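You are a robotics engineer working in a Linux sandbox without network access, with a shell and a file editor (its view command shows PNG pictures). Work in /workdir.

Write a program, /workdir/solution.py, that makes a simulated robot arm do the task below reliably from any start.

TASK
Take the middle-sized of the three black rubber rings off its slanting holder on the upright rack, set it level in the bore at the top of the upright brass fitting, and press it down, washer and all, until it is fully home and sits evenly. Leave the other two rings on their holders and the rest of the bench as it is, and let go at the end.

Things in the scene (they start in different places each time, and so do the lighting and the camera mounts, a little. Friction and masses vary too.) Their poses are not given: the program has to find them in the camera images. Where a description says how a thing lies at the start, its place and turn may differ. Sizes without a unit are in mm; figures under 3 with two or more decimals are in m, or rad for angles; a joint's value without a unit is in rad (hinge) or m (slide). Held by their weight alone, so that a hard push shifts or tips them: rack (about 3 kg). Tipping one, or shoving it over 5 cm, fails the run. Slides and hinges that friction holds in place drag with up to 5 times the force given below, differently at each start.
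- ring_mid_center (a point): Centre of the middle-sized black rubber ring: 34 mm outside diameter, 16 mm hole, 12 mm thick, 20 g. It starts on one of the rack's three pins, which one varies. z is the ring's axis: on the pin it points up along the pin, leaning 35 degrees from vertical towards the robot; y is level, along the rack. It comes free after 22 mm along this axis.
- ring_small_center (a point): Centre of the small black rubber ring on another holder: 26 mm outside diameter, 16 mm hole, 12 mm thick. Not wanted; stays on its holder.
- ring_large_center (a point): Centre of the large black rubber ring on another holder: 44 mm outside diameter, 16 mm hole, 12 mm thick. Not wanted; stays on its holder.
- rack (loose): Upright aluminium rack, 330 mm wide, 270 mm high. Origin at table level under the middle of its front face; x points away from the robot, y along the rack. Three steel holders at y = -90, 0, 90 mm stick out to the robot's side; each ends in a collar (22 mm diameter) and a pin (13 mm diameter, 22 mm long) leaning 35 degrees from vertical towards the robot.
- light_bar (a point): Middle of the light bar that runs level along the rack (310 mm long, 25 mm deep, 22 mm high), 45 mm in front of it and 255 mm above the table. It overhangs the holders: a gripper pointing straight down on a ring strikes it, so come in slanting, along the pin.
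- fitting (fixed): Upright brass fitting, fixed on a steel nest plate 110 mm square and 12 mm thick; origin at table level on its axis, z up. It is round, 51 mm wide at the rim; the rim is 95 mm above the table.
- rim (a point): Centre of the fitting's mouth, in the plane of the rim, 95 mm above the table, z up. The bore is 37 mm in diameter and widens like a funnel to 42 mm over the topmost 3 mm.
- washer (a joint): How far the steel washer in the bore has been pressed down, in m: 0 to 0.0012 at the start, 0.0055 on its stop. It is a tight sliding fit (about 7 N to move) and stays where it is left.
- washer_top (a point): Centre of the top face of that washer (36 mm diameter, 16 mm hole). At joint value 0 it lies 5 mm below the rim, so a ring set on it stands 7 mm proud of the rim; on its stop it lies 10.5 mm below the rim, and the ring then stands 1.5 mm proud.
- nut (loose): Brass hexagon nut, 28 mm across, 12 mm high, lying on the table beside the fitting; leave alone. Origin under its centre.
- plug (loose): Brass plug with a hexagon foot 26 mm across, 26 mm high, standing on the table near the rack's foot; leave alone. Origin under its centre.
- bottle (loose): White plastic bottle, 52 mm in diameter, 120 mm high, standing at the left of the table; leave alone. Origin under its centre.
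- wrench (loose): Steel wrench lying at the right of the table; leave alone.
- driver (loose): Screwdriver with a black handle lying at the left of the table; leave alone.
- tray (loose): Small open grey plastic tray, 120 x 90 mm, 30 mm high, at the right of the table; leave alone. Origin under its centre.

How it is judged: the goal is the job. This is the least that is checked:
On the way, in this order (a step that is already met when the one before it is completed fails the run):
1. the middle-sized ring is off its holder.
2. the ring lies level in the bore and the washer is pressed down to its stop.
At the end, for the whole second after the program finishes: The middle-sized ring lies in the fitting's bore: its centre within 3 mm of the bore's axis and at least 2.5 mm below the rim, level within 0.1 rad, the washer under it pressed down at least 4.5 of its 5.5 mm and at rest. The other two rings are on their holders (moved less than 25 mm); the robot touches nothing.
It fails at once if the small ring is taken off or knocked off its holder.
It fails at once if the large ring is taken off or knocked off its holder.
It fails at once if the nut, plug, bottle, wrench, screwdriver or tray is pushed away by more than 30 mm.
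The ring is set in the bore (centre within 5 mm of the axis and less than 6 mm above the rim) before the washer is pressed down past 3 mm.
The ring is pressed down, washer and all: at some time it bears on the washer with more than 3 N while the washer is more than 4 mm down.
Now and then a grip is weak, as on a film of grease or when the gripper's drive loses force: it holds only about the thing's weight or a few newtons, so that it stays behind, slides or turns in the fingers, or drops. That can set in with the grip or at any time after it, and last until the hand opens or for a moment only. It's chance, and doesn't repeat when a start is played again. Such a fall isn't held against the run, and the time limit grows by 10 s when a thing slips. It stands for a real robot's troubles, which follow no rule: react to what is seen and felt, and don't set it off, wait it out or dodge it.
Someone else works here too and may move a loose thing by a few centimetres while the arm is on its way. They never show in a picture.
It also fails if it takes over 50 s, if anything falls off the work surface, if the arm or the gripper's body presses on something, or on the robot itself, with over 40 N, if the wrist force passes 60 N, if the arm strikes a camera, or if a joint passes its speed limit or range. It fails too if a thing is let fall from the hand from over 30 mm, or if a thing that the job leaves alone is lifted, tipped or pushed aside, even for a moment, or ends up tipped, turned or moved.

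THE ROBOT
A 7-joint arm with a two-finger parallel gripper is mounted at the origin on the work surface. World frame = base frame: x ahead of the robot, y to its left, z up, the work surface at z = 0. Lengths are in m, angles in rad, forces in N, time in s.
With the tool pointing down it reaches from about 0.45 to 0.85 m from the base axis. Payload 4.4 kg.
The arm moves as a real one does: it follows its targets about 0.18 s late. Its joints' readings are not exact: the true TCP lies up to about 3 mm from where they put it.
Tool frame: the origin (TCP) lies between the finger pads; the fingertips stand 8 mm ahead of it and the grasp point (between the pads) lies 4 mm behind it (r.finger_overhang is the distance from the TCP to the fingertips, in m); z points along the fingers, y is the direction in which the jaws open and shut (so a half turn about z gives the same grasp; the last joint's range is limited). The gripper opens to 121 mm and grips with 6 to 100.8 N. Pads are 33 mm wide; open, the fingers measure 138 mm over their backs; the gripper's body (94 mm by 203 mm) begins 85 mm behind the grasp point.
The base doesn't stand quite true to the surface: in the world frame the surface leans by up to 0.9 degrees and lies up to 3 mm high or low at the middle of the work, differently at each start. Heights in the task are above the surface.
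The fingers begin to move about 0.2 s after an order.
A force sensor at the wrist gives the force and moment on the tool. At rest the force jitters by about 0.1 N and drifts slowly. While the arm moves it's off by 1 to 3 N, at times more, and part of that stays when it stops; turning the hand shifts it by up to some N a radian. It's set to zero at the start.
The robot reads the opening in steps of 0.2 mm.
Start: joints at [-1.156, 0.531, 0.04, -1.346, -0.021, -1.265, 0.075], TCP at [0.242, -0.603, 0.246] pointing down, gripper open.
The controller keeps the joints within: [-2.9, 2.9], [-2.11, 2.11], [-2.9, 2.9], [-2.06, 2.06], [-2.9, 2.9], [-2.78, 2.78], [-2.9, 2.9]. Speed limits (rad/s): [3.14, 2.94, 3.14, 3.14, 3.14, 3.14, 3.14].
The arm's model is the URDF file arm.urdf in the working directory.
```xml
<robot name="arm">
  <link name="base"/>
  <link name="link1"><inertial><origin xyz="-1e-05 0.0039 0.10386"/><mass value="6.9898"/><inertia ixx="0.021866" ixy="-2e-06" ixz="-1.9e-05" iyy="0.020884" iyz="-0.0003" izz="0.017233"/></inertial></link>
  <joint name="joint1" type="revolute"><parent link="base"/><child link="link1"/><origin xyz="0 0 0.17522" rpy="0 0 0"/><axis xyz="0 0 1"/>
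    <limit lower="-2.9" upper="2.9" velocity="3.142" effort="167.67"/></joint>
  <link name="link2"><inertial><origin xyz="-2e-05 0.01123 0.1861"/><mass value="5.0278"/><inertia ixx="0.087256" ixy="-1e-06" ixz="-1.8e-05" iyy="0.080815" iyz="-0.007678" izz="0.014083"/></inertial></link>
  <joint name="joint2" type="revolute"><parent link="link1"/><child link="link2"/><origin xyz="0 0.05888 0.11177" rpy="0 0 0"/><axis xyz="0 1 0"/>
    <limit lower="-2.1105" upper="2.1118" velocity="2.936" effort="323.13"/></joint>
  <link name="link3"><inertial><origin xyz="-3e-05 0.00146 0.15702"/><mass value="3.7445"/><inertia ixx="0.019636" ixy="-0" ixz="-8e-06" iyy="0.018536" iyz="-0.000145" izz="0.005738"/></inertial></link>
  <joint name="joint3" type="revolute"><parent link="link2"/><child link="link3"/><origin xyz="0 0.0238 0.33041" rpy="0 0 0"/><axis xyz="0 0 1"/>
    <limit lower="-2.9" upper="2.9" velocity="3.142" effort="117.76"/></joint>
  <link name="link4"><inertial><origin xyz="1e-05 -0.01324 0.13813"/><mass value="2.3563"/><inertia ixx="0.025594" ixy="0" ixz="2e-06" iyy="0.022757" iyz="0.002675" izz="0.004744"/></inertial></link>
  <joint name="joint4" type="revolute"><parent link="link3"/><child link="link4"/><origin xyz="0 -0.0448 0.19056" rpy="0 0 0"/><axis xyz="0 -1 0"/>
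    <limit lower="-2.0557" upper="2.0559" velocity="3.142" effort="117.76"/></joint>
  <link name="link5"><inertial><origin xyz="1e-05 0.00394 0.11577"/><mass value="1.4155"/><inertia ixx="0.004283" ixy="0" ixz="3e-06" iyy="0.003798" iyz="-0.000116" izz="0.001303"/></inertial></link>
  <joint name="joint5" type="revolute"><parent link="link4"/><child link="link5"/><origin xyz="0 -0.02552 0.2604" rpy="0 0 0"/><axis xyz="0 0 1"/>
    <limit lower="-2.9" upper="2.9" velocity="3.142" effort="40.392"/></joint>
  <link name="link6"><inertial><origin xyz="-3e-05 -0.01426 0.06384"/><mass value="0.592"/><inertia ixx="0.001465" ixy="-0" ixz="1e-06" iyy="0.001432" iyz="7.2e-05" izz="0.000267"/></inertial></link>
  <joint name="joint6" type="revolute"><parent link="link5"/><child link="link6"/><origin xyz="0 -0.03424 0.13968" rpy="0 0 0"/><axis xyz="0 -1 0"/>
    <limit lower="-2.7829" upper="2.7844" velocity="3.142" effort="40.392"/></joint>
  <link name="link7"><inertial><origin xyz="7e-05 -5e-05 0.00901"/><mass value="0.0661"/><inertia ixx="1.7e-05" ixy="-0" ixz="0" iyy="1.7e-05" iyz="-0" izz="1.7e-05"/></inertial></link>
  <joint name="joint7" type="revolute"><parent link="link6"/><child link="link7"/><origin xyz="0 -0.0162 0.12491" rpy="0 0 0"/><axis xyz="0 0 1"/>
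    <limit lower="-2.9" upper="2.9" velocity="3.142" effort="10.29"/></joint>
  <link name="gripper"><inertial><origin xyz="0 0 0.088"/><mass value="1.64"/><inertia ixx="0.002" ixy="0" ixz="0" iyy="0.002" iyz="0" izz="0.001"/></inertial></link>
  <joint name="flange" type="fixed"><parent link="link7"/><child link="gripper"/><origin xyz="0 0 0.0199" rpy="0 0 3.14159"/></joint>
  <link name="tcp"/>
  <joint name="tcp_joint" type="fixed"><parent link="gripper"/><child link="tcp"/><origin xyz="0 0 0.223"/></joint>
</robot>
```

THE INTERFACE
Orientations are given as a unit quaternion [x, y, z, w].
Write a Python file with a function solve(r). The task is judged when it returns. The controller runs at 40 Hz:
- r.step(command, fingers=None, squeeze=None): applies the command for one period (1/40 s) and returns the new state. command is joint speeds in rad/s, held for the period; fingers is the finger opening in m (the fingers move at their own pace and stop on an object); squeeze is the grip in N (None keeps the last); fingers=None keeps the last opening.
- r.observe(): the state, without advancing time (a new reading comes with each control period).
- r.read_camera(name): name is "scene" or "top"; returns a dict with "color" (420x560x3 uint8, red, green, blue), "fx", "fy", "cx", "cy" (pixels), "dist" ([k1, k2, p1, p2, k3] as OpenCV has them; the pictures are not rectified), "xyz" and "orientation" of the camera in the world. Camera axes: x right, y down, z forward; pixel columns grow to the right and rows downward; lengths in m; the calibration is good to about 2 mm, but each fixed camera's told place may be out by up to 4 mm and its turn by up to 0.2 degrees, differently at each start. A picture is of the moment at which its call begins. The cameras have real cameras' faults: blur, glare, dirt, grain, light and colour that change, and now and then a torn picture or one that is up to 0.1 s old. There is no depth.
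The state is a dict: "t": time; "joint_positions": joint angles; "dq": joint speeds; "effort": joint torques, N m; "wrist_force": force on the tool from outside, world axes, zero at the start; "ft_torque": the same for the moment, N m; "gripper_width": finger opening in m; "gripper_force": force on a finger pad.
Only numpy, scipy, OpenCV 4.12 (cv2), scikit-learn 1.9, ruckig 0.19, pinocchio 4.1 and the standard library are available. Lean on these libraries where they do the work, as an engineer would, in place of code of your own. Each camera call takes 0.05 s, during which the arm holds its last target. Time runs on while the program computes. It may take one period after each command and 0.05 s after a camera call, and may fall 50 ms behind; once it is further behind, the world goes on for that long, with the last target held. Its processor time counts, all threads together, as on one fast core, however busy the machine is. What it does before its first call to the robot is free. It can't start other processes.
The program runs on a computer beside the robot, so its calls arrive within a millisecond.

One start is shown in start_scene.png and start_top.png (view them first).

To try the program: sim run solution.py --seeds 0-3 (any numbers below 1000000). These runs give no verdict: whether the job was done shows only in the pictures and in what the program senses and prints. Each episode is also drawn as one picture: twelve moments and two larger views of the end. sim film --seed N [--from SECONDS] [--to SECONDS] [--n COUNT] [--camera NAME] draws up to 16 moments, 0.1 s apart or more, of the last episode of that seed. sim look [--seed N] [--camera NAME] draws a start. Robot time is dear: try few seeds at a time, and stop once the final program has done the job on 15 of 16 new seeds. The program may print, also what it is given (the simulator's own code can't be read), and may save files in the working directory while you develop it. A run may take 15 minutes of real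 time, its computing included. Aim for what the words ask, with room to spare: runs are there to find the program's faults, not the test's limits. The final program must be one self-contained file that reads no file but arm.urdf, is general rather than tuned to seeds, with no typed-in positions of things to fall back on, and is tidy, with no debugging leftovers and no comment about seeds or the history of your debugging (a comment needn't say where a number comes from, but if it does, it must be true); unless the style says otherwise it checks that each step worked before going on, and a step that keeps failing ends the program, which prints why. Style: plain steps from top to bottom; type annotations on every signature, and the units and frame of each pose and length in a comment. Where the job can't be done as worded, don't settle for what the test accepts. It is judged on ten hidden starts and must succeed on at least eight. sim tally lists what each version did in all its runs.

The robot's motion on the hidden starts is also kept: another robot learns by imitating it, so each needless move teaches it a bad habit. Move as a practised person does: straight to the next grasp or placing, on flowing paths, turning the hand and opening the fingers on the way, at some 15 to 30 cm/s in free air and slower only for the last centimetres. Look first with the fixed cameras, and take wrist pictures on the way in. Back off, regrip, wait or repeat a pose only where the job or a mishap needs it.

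View /workdir/start_scene.png

View /workdir/start_top.png

```bash
cd /workdir; ls -la; sim --help; cat arm.urdf | head -50; nproc; python -V
```

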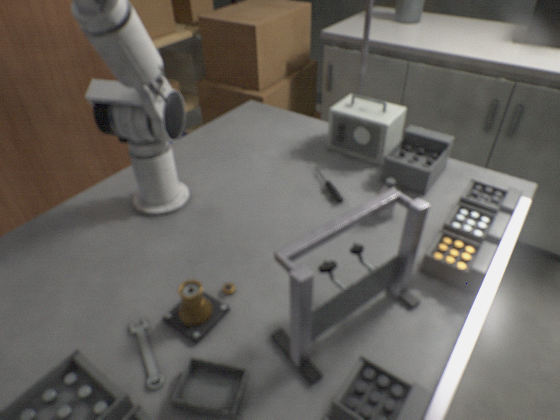

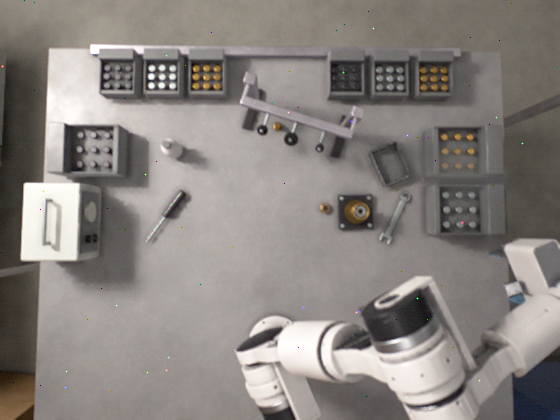

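```text
total 720
drwxr-xr-x  3 agent agent   4096 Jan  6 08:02 .
drwxr-xr-x 23 root  root    4096 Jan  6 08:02 ..
-rw-r--r--  1 agent agent   3484 Jan  1  1970 arm.urdf
drwxr-xr-x  2 agent agent   4096 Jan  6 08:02 pics
-rw-r--r--  1 agent agent 373452 Jan  1  1970 start_scene.png
-rw-r--r--  1 agent agent 341549 Jan  1  1970 start_top.png
usage: sim [-h] {run,look,film,tally} ...

positional arguments:
  {run,look,film,tally}

options:
  -h, --help            show this help message and exit
<robot name="arm">
  <link name="base"/>
  <link name="link1"><inertial><origin xyz="-1e-05 0.0039 0.10386"/><mass value="6.9898"/><inertia ixx="0.021866" ixy="-2e-06" ixz="-1.9e-05" iyy="0.020884" iyz="-0.0003" izz="0.017233"/></inertial></link>
  <joint name="joint1" type="revolute"><parent link="base"/><child link="link1"/><origin xyz="0 0 0.17522" rpy="0 0 0"/><axis xyz="0 0 1"/>
    <limit lower="-2.9" upper="2.9" velocity="3.142" effort="167.67"/></joint>
  <link name="link2"><inertial><origin xyz="-2e-05 0.01123 0.1861"/><mass value="5.0278"/><inertia ixx="0.087256" ixy="-1e-06" ixz="-1.8e-05" iyy="0.080815" iyz="-0.007678" izz="0.014083"/></inertial></link>
  <joint name="joint2" type="revolute"><parent link="link1"/><child link="link2"/><origin xyz="0 0.05888 0.11177" rpy="0 0 0"/><axis xyz="0 1 0"/>
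    <limit lower="-2.1105" upper="2.1118" velocity="2.936" effort="323.13"/></joint>
  <link name="link3"><inertial><origin xyz="-3e-05 0.00146 0.15702"/><mass value="3.7445"/><inertia ixx="0.019636" ixy="-0" ixz="-8e-06" iyy="0.018536" iyz="-0.000145" izz="0.005738"/></inertial></link>
  <joint name="joint3" type="revolute"><parent link="link2"/><child link="link3"/><origin xyz="0 0.0238 0.33041" rpy="0 0 0"/><axis xyz="0 0 1"/>
    <limit lower="-2.9" upper="2.9" velocity="3.142" effort="117.76"/></joint>
  <link name="link4"><inertial><origin xyz="1e-05 -0.01324 0.13813"/><mass value="2.3563"/><inertia ixx="0.025594" ixy="0" ixz="2e-06" iyy="0.022757" iyz="0.002675" izz="0.004744"/></inertial></link>
  <joint name="joint4" type="revolute"><parent link="link3"/><child link="link4"/><origin xyz="0 -0.0448 0.19056" rpy="0 0 0"/><axis xyz="0 -1 0"/>
    <limit lower="-2.0557" upper="2.0559" velocity="3.142" effort="117.76"/></joint>
  <link name="link5"><inertial><origin xyz="1e-05 0.00394 0.11577"/><mass value="1.4155"/><inertia ixx="0.004283" ixy="0" ixz="3e-06" iyy="0.003798" iyz="-0.000116" izz="0.001303"/></inertial></link>
  <joint name="joint5" type="revolute"><parent link="link4"/><child link="link5"/><origin xyz="0 -0.02552 0.2604" rpy="0 0 0"/><axis xyz="0 0 1"/>
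    <limit lower="-2.9" upper="2.9" velocity="3.142" effort="40.392"/></joint>
  <link name="link6"><inertial><origin xyz="-3e-05 -0.01426 0.06384"/><mass value="0.592"/><inertia ixx="0.001465" ixy="-0" ixz="1e-06" iyy="0.001432" iyz="7.2e-05" izz="0.000267"/></inertial></link>
  <joint name="joint6" type="revolute"><parent link="link5"/><child link="link6"/><origin xyz="0 -0.03424 0.13968" rpy="0 0 0"/><axis xyz="0 -1 0"/>
    <limit lower="-2.7829" upper="2.7844" velocity="3.142" effort="40.392"/></joint>
  <link name="link7"><inertial><origin xyz="7e-05 -5e-05 0.00901"/><mass value="0.0661"/><inertia ixx="1.7e-05" ixy="-0" ixz="0" iyy="1.7e-05" iyz="-0" izz="1.7e-05"/></inertial></link>
  <joint name="joint7" type="revolute"><parent link="link6"/><child link="link7"/><origin xyz="0 -0.0162 0.12491" rpy="0 0 0"/><axis xyz="0 0 1"/>
    <limit lower="-2.9" upper="2.9" velocity="3.142" effort="10.29"/></joint>
  <link name="gripper"><inertial><origin xyz="0 0 0.088"/><mass value="1.64"/><inertia ixx="0.002" ixy="0" ixz="0" iyy="0.002" iyz="0" izz="0.001"/></inertial></link>
  <joint name="flange" type="fixed"><parent link="link7"/><child link="gripper"/><origin xyz="0 0 0.0199" rpy="0 0 3.14159"/></joint>
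  <link name="tcp"/>
  <joint name="tcp_joint" type="fixed"><parent link="gripper"/><child link="tcp"/><origin xyz="0 0 0.223"/></joint>
</robot>4
Python 3.13.15
```

```bash
cd /workdir; for c in run look film tally; do sim $c --help; done; ls pics; sim tally; python -c "
import cv2
for n in ['scene','top']:
    im=cv2.imread(f'start_{n}.png'); print(im.shape)
t=cv2.imread('start_top.png')[60:260,220:420]; s=cv2.imread('start_scene.png')[180:400,150:450]
cv2.imwrite('/tmp/a.png',cv2.resize(t,None,fx=5,fy=5,interpolation=cv2.INTER_CUBIC))
cv2.imwrite('/tmp/b.png',cv2.resize(s,None,fx=4,fy=4,interpolation=cv2.INTER_CUBIC))
"
```

View /tmp/a.png

View /tmp/b.png

```text
usage: sim run [-h] [--seeds SEEDS] [--film] program

positional arguments:
  program

options:
  -h, --help     show this help message and exit
  --seeds SEEDS
  --film
usage: sim look [-h] [--seed SEED] [--camera CAMERA]

options:
  -h, --help       show this help message and exit
  --seed SEED
  --camera CAMERA
usage: sim film [-h] [--seed SEED] [--from START] [--to STOP] [--n N]
                [--camera CAMERA]

options:
  -h, --help       show this help message and exit
  --seed SEED
  --from START
  --to STOP
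  --n N
  --camera CAMERA
usage: sim tally [-h] [program]

positional arguments:
  program

options:
  -h, --help  show this help message and exit
no runs yet
(420, 560, 3)
(420, 560, 3)
```

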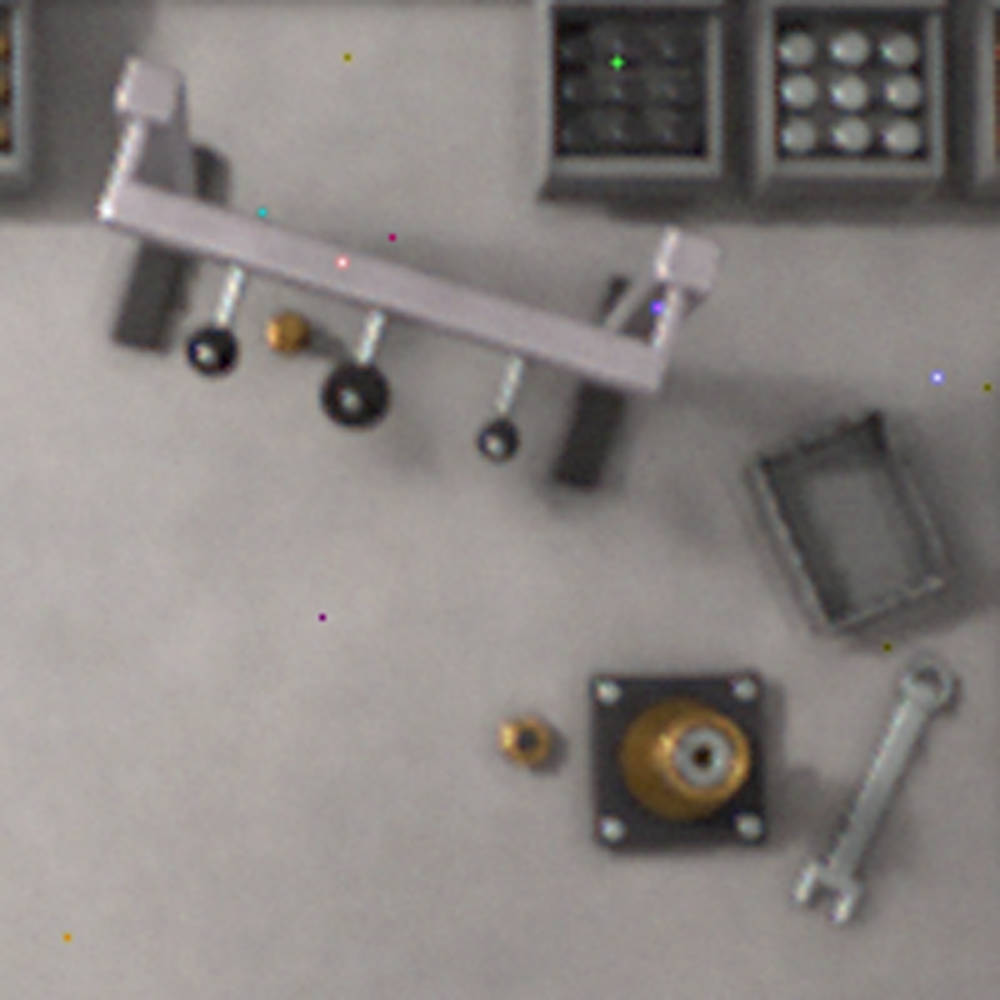

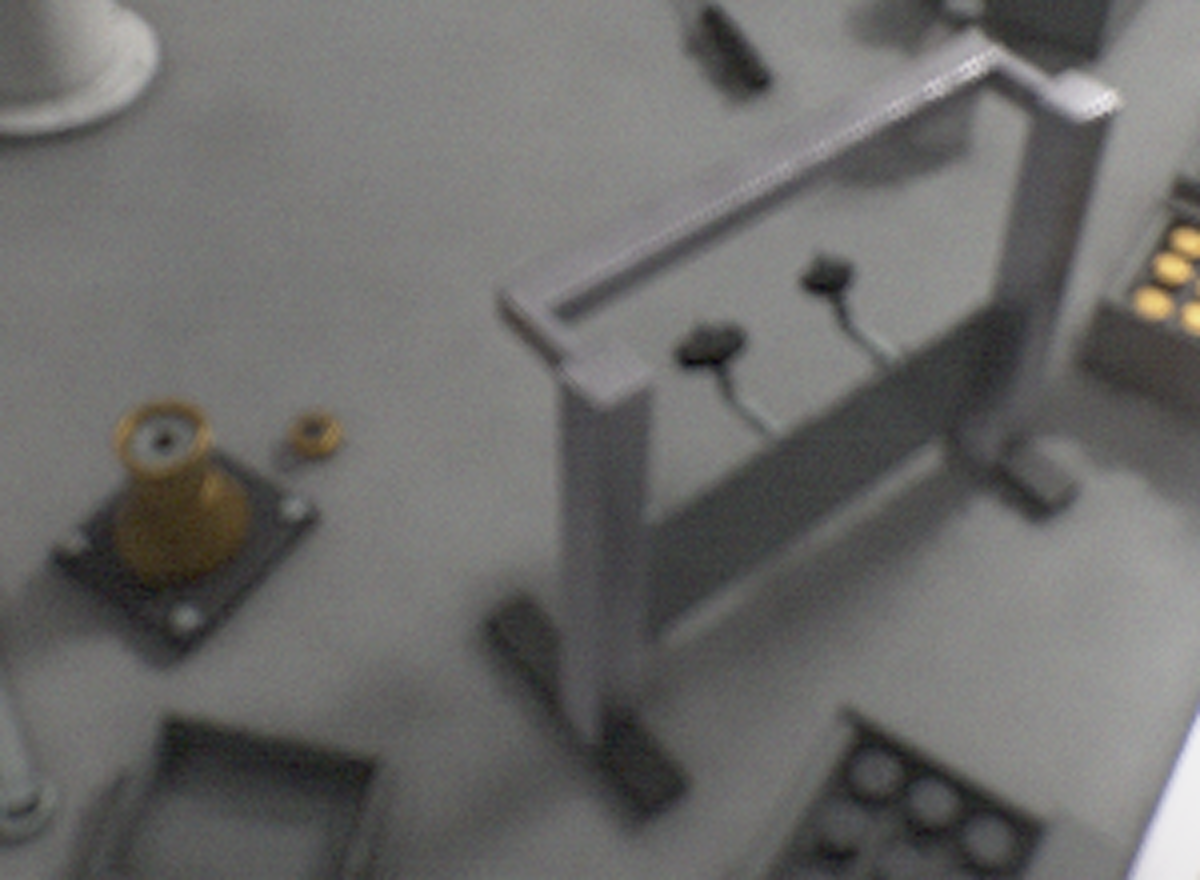

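```bash
cd /workdir; mkdir -p dev; cat > dev/cap.py <<'E'
import pickle, time, numpy as np, os
def solve(r):
    out=[]
    s=r.observe()
    for i in range(4):
        for n in ['top','scene']:
            c=r.read_camera(n); c['name']=n; out.append(c)
    print(s, r.observe()['t'], [a for a in dir(r) if a[0]!='_'])
    for c in out[:2]: print({k:v for k,v in c.items() if k!='color'})
    pickle.dump(out,open(f'dev/cap_{time.time_ns()}.pkl','wb'))
E
time sim run dev/cap.py --seeds 0-7; ls dev pics; sim look --seed 20; sim look --seed 20 --camera top
```

```text
seed 0: ran (1.7 s)
  peaks (forces smoothed over 0.04 s; joint_speed as a share of its limit): {'wrist_N': 0.03, 'joint_speed': 0.0}
  printed:
    {'t': 0.0, 'joint_positions': array([-1.15569745,  0.53187541,  0.04037208, -1.34648547, -0.02126955,
           -1.26501947,  0.07540528]), 'dq': array([-2.67190153e-03, -1.07248874e-03, -2.10870414e-03, -6.09649926e-05,
            9.38030357e-04,  4.03617932e-03,  8.20650194e-04]), 'effort': array([-2.13825994e-01, -4.59019768e+01, -2.13860276e+00,  1.67935113e+01,
           -1.05642998e+00,  9.02979429e-03,  2.34687794e-02]), 'wrist_force': array([0., 0., 0.]), 'ft_torque': array([-0.00218391, -0.00141264, -0.00328495]), 'gripper_force': 0.0, 'gripper_width': 0.12121799999999999} 0.4 ['MotionError', 'finger_overhang', 'observe', 'read_camera', 'step']
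    {'fx': 428.39124999999996, 'fy': 428.39124999999996, 'cx': 276.79625000000004, 'cy': 189.97875, 'dist': array([0., 0., 0., 0., 0.]), 'xyz': array([ 0.3919056 , -0.00476752,  1.38519918]), 'orientation': array([-0.70435667,  0.70872469, -0.02597721,  0.03026858]), 'name': 'top'}
    {'fx': 403.15333333333336, 'fy': 403.27583333333337, 'cx': 281.72249999999997, 'cy': 209.98416666666665, 'dist': array([0., 0., 0., 0., 0.]), 'xyz': array([ 0.91380273, -0.59881235,  0.78539731]), 'orientation': array([ 0.86180655,  0.27759377, -0.12720076, -0.40503227]), 'name': 'scene'}
seed 1: ran (1.7 s)
  peaks (forces smoothed over 0.04 s; joint_speed as a share of its limit): {'wrist_N': 0.03, 'joint_speed': 0.0}
  printed:
    {'t': 0.0, 'joint_positions': array([-1.15571407,  0.53121199,  0.04035853, -1.34583249, -0.02127799,
           -1.26500765,  0.07539854]), 'dq': array([-0.00228308, -0.00013676,  0.00284669,  0.0020698 ,  0.00173643,
            0.00246079,  0.00110525]), 'effort': array([ 4.97045117e-01, -4.94958922e+01, -1.85072279e+00,  1.82536338e+01,
           -9.72532389e-01,  1.18245915e-02,  2.33834849e-02]), 'wrist_force': array([0., 0., 0.]), 'ft_torque': array([ 0.00324162, -0.00741669,  0.0021943 ]), 'gripper_force': 0.0, 'gripper_width': 0.12121799999999999} 0.4 ['MotionError', 'finger_overhang', 'observe', 'read_camera', 'step']
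    {'fx': 428.39124999999996, 'fy': 428.39124999999996, 'cx': 276.79625000000004, 'cy': 189.97875, 'dist': array([0., 0., 0., 0., 0.]), 'xyz': array([0.39398221, 0.01777159, 1.40634034]), 'orientation': array([-0.69941117,  0.71370101, -0.02710786,  0.02683368]), 'name': 'top'}
    {'fx': 403.15333333333336, 'fy': 403.27583333333337, 'cx': 281.72249999999997, 'cy': 209.98416666666665, 'dist': array([0., 0., 0., 0., 0.]), 'xyz': array([ 0.92481768, -0.61361716,  0.74641795]), 'orientation': array([ 0.85537953,  0.2661037 , -0.13411373, -0.42370767]), 'name': 'scene'}
seed 2: ran (1.7 s)
  peaks (forces smoothed over 0.04 s; joint_speed as a share of its limit): {'wrist_N': 0.02, 'joint_speed': 0.0}
  printed:
    {'t': 0.0, 'joint_positions': array([-1.15568438,  0.53187811,  0.04037094, -1.34648627, -0.0212697 ,
           -1.26500806,  0.075401  ]), 'dq': array([ 0.00165433,  0.00097563,  0.00151147, -0.00210533,  0.0012075 ,
            0.00151877,  0.00047487]), 'effort': array([-3.83567733e-01, -4.58697567e+01, -2.22808243e+00,  1.68000594e+01,
           -1.06407246e+00,  1.32705190e-02, -4.26645688e-03]), 'wrist_force': array([0., 0., 0.]), 'ft_torque': array([ 0.00081639,  0.00425917, -0.0023197 ]), 'gripper_force': 0.0, 'gripper_width': 0.12121799999999999} 0.4 ['MotionError', 'finger_overhang', 'observe', 'read_camera', 'step']
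    {'fx': 428.39124999999996, 'fy': 428.39124999999996, 'cx': 276.79625000000004, 'cy': 189.97875, 'dist': array([0., 0., 0., 0., 0.]), 'xyz': array([0.38247387, 0.01987394, 1.40761017]), 'orientation': array([ 0.71187875, -0.70093527,  0.0354508 , -0.02572239]), 'name': 'top'}
    {'fx': 403.15333333333336, 'fy': 403.27583333333337, 'cx': 281.72249999999997, 'cy': 209.98416666666665, 'dist': array([0., 0., 0., 0., 0.]), 'xyz': array([ 0.93149941, -0.59573087,  0.76995409]), 'orientation': array([ 0.86232235,  0.27605604, -0.13560361, -0.40224978]), 'name': 'scene'}
seed 3: ran (1.7 s)
  peaks (forces smoothed over 0.04 s; joint_speed as a share of its limit): {'wrist_N': 0.03, 'joint_speed': 0.0}
  printed:
    {'t': 0.0, 'joint_positions': array([-1.15567858,  0.53121075,  0.04037395, -1.34648333, -0.02125421,
           -1.26500468,  0.07540186]), 'dq': array([ 0.00017843,  0.00135055, -0.00035977, -0.00163659, -0.00017811,
           -0.00177579,  0.00021275]), 'effort': array([-6.78496574e-01, -4.97632343e+01, -2.41962397e+00,  1.66833550e+01,
           -1.09630191e+00, -1.53906808e-02,  2.82092204e-02]), 'wrist_force': array([0., 0., 0.]), 'ft_torque': array([-0.00215744, -0.00299923, -0.00458635]), 'gripper_force': 0.0, 'gripper_width': 0.12121799999999999} 0.4 ['MotionError', 'finger_overhang', 'observe', 'read_camera', 'step']
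    {'fx': 428.39124999999996, 'fy': 428.39124999999996, 'cx': 276.79625000000004, 'cy': 189.97875, 'dist': array([0., 0., 0., 0., 0.]), 'xyz': array([0.37849089, 0.01152512, 1.40591841]), 'orientation': array([ 0.71472913, -0.69845656,  0.02035975, -0.03010308]), 'name': 'top'}
    {'fx': 403.15333333333336, 'fy': 403.27583333333337, 'cx': 281.72249999999997, 'cy': 209.98416666666665, 'dist': array([0., 0., 0., 0., 0.]), 'xyz': array([ 0.92054215, -0.60693681,  0.77838895]), 'orientation': array([ 0.86200697,  0.28131383, -0.12554415, -0.40254836]), 'name': 'scene'}
seed 4: ran (1.7 s)
  peaks (forces smoothed over 0.04 s; joint_speed as a share of its limit): {'wrist_N': 0.02, 'joint_speed': 0.0}
  printed:
    {'t': 0.0, 'joint_positions': array([-1.15571061,  0.53188291,  0.0403615 , -1.34648117, -0.02127575,
           -1.26500713,  0.07539434]), 'dq': array([-0.00075801, -0.00119981, -0.0012072 ,  0.00037207,  0.00076868,
           -0.00039673,  0.00010505]), 'effort': array([ 4.07407046e-01, -4.61897418e+01, -1.94808191e+00,  1.67358843e+01,
           -1.00897655e+00,  1.83580326e-02, -1.01325177e-02]), 'wrist_force': array([0., 0., 0.]), 'ft_torque': array([ 0.00851876, -0.00611853,  0.00914818]), 'gripper_force': 0.0, 'gripper_width': 0.12121799999999999} 0.4 ['MotionError', 'finger_overhang', 'observe', 'read_camera', 'step']
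    {'fx': 428.39124999999996, 'fy': 428.39124999999996, 'cx': 276.79625000000004, 'cy': 189.97875, 'dist': array([0., 0., 0., 0., 0.]), 'xyz': array([0.38960346, 0.00753882, 1.41341283]), 'orientation': array([ 0.71098691, -0.70194864,  0.02537426, -0.03349441]), 'name': 'top'}
    {'fx': 403.15333333333336, 'fy': 403.27583333333337, 'cx': 281.72249999999997, 'cy': 209.98416666666665, 'dist': array([0., 0., 0., 0., 0.]), 'xyz': array([ 0.93673658, -0.57583865,  0.77531649]), 'orientation': array([ 0.85541883,  0.27962209, -0.14494584, -0.41117006]), 'name': 'scene'}
seed 5: ran (1.7 s)
  peaks (forces smoothed over 0.04 s; joint_speed as a share of its limit): {'wrist_N': 0.03, 'joint_speed': 0.0}
  printed:
    {'t': 0.0, 'joint_positions': array([-1.15568909,  0.53187242,  0.04036824, -1.34649323, -0.0212659 ,
           -1.26502033,  0.07539364]), 'dq': array([-0.00134014, -0.00225595,  0.00115289, -0.00019369,  0.00098607,
           -0.00249682, -0.00147776]), 'effort': array([-3.10275227e-01, -4.57543171e+01, -2.15717514e+00,  1.67968369e+01,
           -1.07567687e+00,  2.34955273e-02,  3.38133431e-02]), 'wrist_force': array([0., 0., 0.]), 'ft_torque': array([-0.00071993,  0.00192703,  0.00308906]), 'gripper_force': 0.0, 'gripper_width': 0.12121799999999999} 0.4 ['MotionError', 'finger_overhang', 'observe', 'read_camera', 'step']
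    {'fx': 428.39124999999996, 'fy': 428.39124999999996, 'cx': 276.79625000000004, 'cy': 189.97875, 'dist': array([0., 0., 0., 0., 0.]), 'xyz': array([0.38581659, 0.01111453, 1.39583538]), 'orientation': array([-0.70139344,  0.71179656, -0.02773563,  0.02497249]), 'name': 'top'}
    {'fx': 403.15333333333336, 'fy': 403.27583333333337, 'cx': 281.72249999999997, 'cy': 209.98416666666665, 'dist': array([0., 0., 0., 0., 0.]), 'xyz': array([ 0.91918204, -0.61562768,  0.76557732]), 'orientation': array([ 0.8569628 ,  0.27609436, -0.12111378, -0.41799296]), 'name': 'scene'}
seed 6: ran (1.7 s)
  peaks (forces smoothed over 0.04 s; joint_speed as a share of its limit): {'wrist_N': 0.02, 'joint_speed': 0.0}
  printed:
    {'t': 0.0, 'joint_positions': array([-1.15571364,  0.53187516,  0.04036033, -1.346487  , -0.02128131,
           -1.26500635,  0.07539919]), 'dq': array([ 0.00013721, -0.00138844, -0.00072864,  0.00108594,  0.00056186,
           -0.00082795,  0.00017711]), 'effort': array([ 3.68903003e-01, -4.59185538e+01, -1.91304271e+00,  1.67873968e+01,
           -1.02899575e+00,  2.25989234e-02,  5.48711703e-03]), 'wrist_force': array([0., 0., 0.]), 'ft_torque': array([0.00374778, 0.00136386, 0.00173824]), 'gripper_force': 0.0, 'gripper_width': 0.12121799999999999} 0.4 ['MotionError', 'finger_overhang', 'observe', 'read_camera', 'step']
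    {'fx': 428.39124999999996, 'fy': 428.39124999999996, 'cx': 276.79625000000004, 'cy': 189.97875, 'dist': array([0., 0., 0., 0., 0.]), 'xyz': array([ 4.28437221e-01, -1.03634035e-03,  1.40060986e+00]), 'orientation': array([ 0.71105628, -0.70263033,  0.01835205, -0.01930772]), 'name': 'top'}
    {'fx': 403.15333333333336, 'fy': 403.27583333333337, 'cx': 281.72249999999997, 'cy': 209.98416666666665, 'dist': array([0., 0., 0., 0., 0.]), 'xyz': array([ 0.92311766, -0.60175021,  0.77689574]), 'orientation': array([ 0.85990527,  0.27002324, -0.13207642, -0.41256055]), 'name': 'scene'}
seed 7: ran (1.7 s)
  peaks (forces smoothed over 0.04 s; joint_speed as a share of its limit): {'wrist_N': 0.02, 'joint_speed': 0.0}
  printed:
    {'t': 0.0, 'joint_positions': array([-1.15568566,  0.5318783 ,  0.04037122, -1.3464931 , -0.02126144,
           -1.26501614,  0.07539921]), 'dq': array([ 0.00021881,  0.00026062,  0.00206896, -0.00157888,  0.00064715,
            0.00106887, -0.00099282]), 'effort': array([-5.47703710e-01, -4.58920699e+01, -2.33519452e+00,  1.68260608e+01,
           -1.09766835e+00, -1.73519693e-02,  2.51994448e-02]), 'wrist_force': array([0., 0., 0.]), 'ft_torque': array([-0.00457481,  0.00306368,  0.00829971]), 'gripper_force': 0.0, 'gripper_width': 0.12121799999999999} 0.4 ['MotionError', 'finger_overhang', 'observe', 'read_camera', 'step']
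    {'fx': 428.39124999999996, 'fy': 428.39124999999996, 'cx': 276.79625000000004, 'cy': 189.97875, 'dist': array([0., 0., 0., 0., 0.]), 'xyz': array([ 0.36405319, -0.00867329,  1.38919054]), 'orientation': array([ 0.71596904, -0.69631587,  0.02508221, -0.04362834]), 'name': 'top'}
    {'fx': 403.15333333333336, 'fy': 403.27583333333337, 'cx': 281.72249999999997, 'cy': 209.98416666666665, 'dist': array([0., 0., 0., 0., 0.]), 'xyz': array([ 0.90310763, -0.62018917,  0.74685624]), 'orientation': array([ 0.86295895,  0.25558622, -0.12970312, -0.41611853]), 'name': 'scene'}
8 run
dev:
cap.py
cap_1799222617743492100.pkl
cap_1799222617817430310.pkl
cap_1799222618382104435.pkl
cap_1799222618725823656.pkl
cap_1799222630009900019.pkl
cap_1799222630088838767.pkl
cap_1799222630341087909.pkl
cap_1799222631890667083.pkl

pics:
picture: /workdir/pics/look_1.png
picture: /workdir/pics/look_2.png

real	0m26.758s
user	0m0.046s
sys	0m0.021s
```

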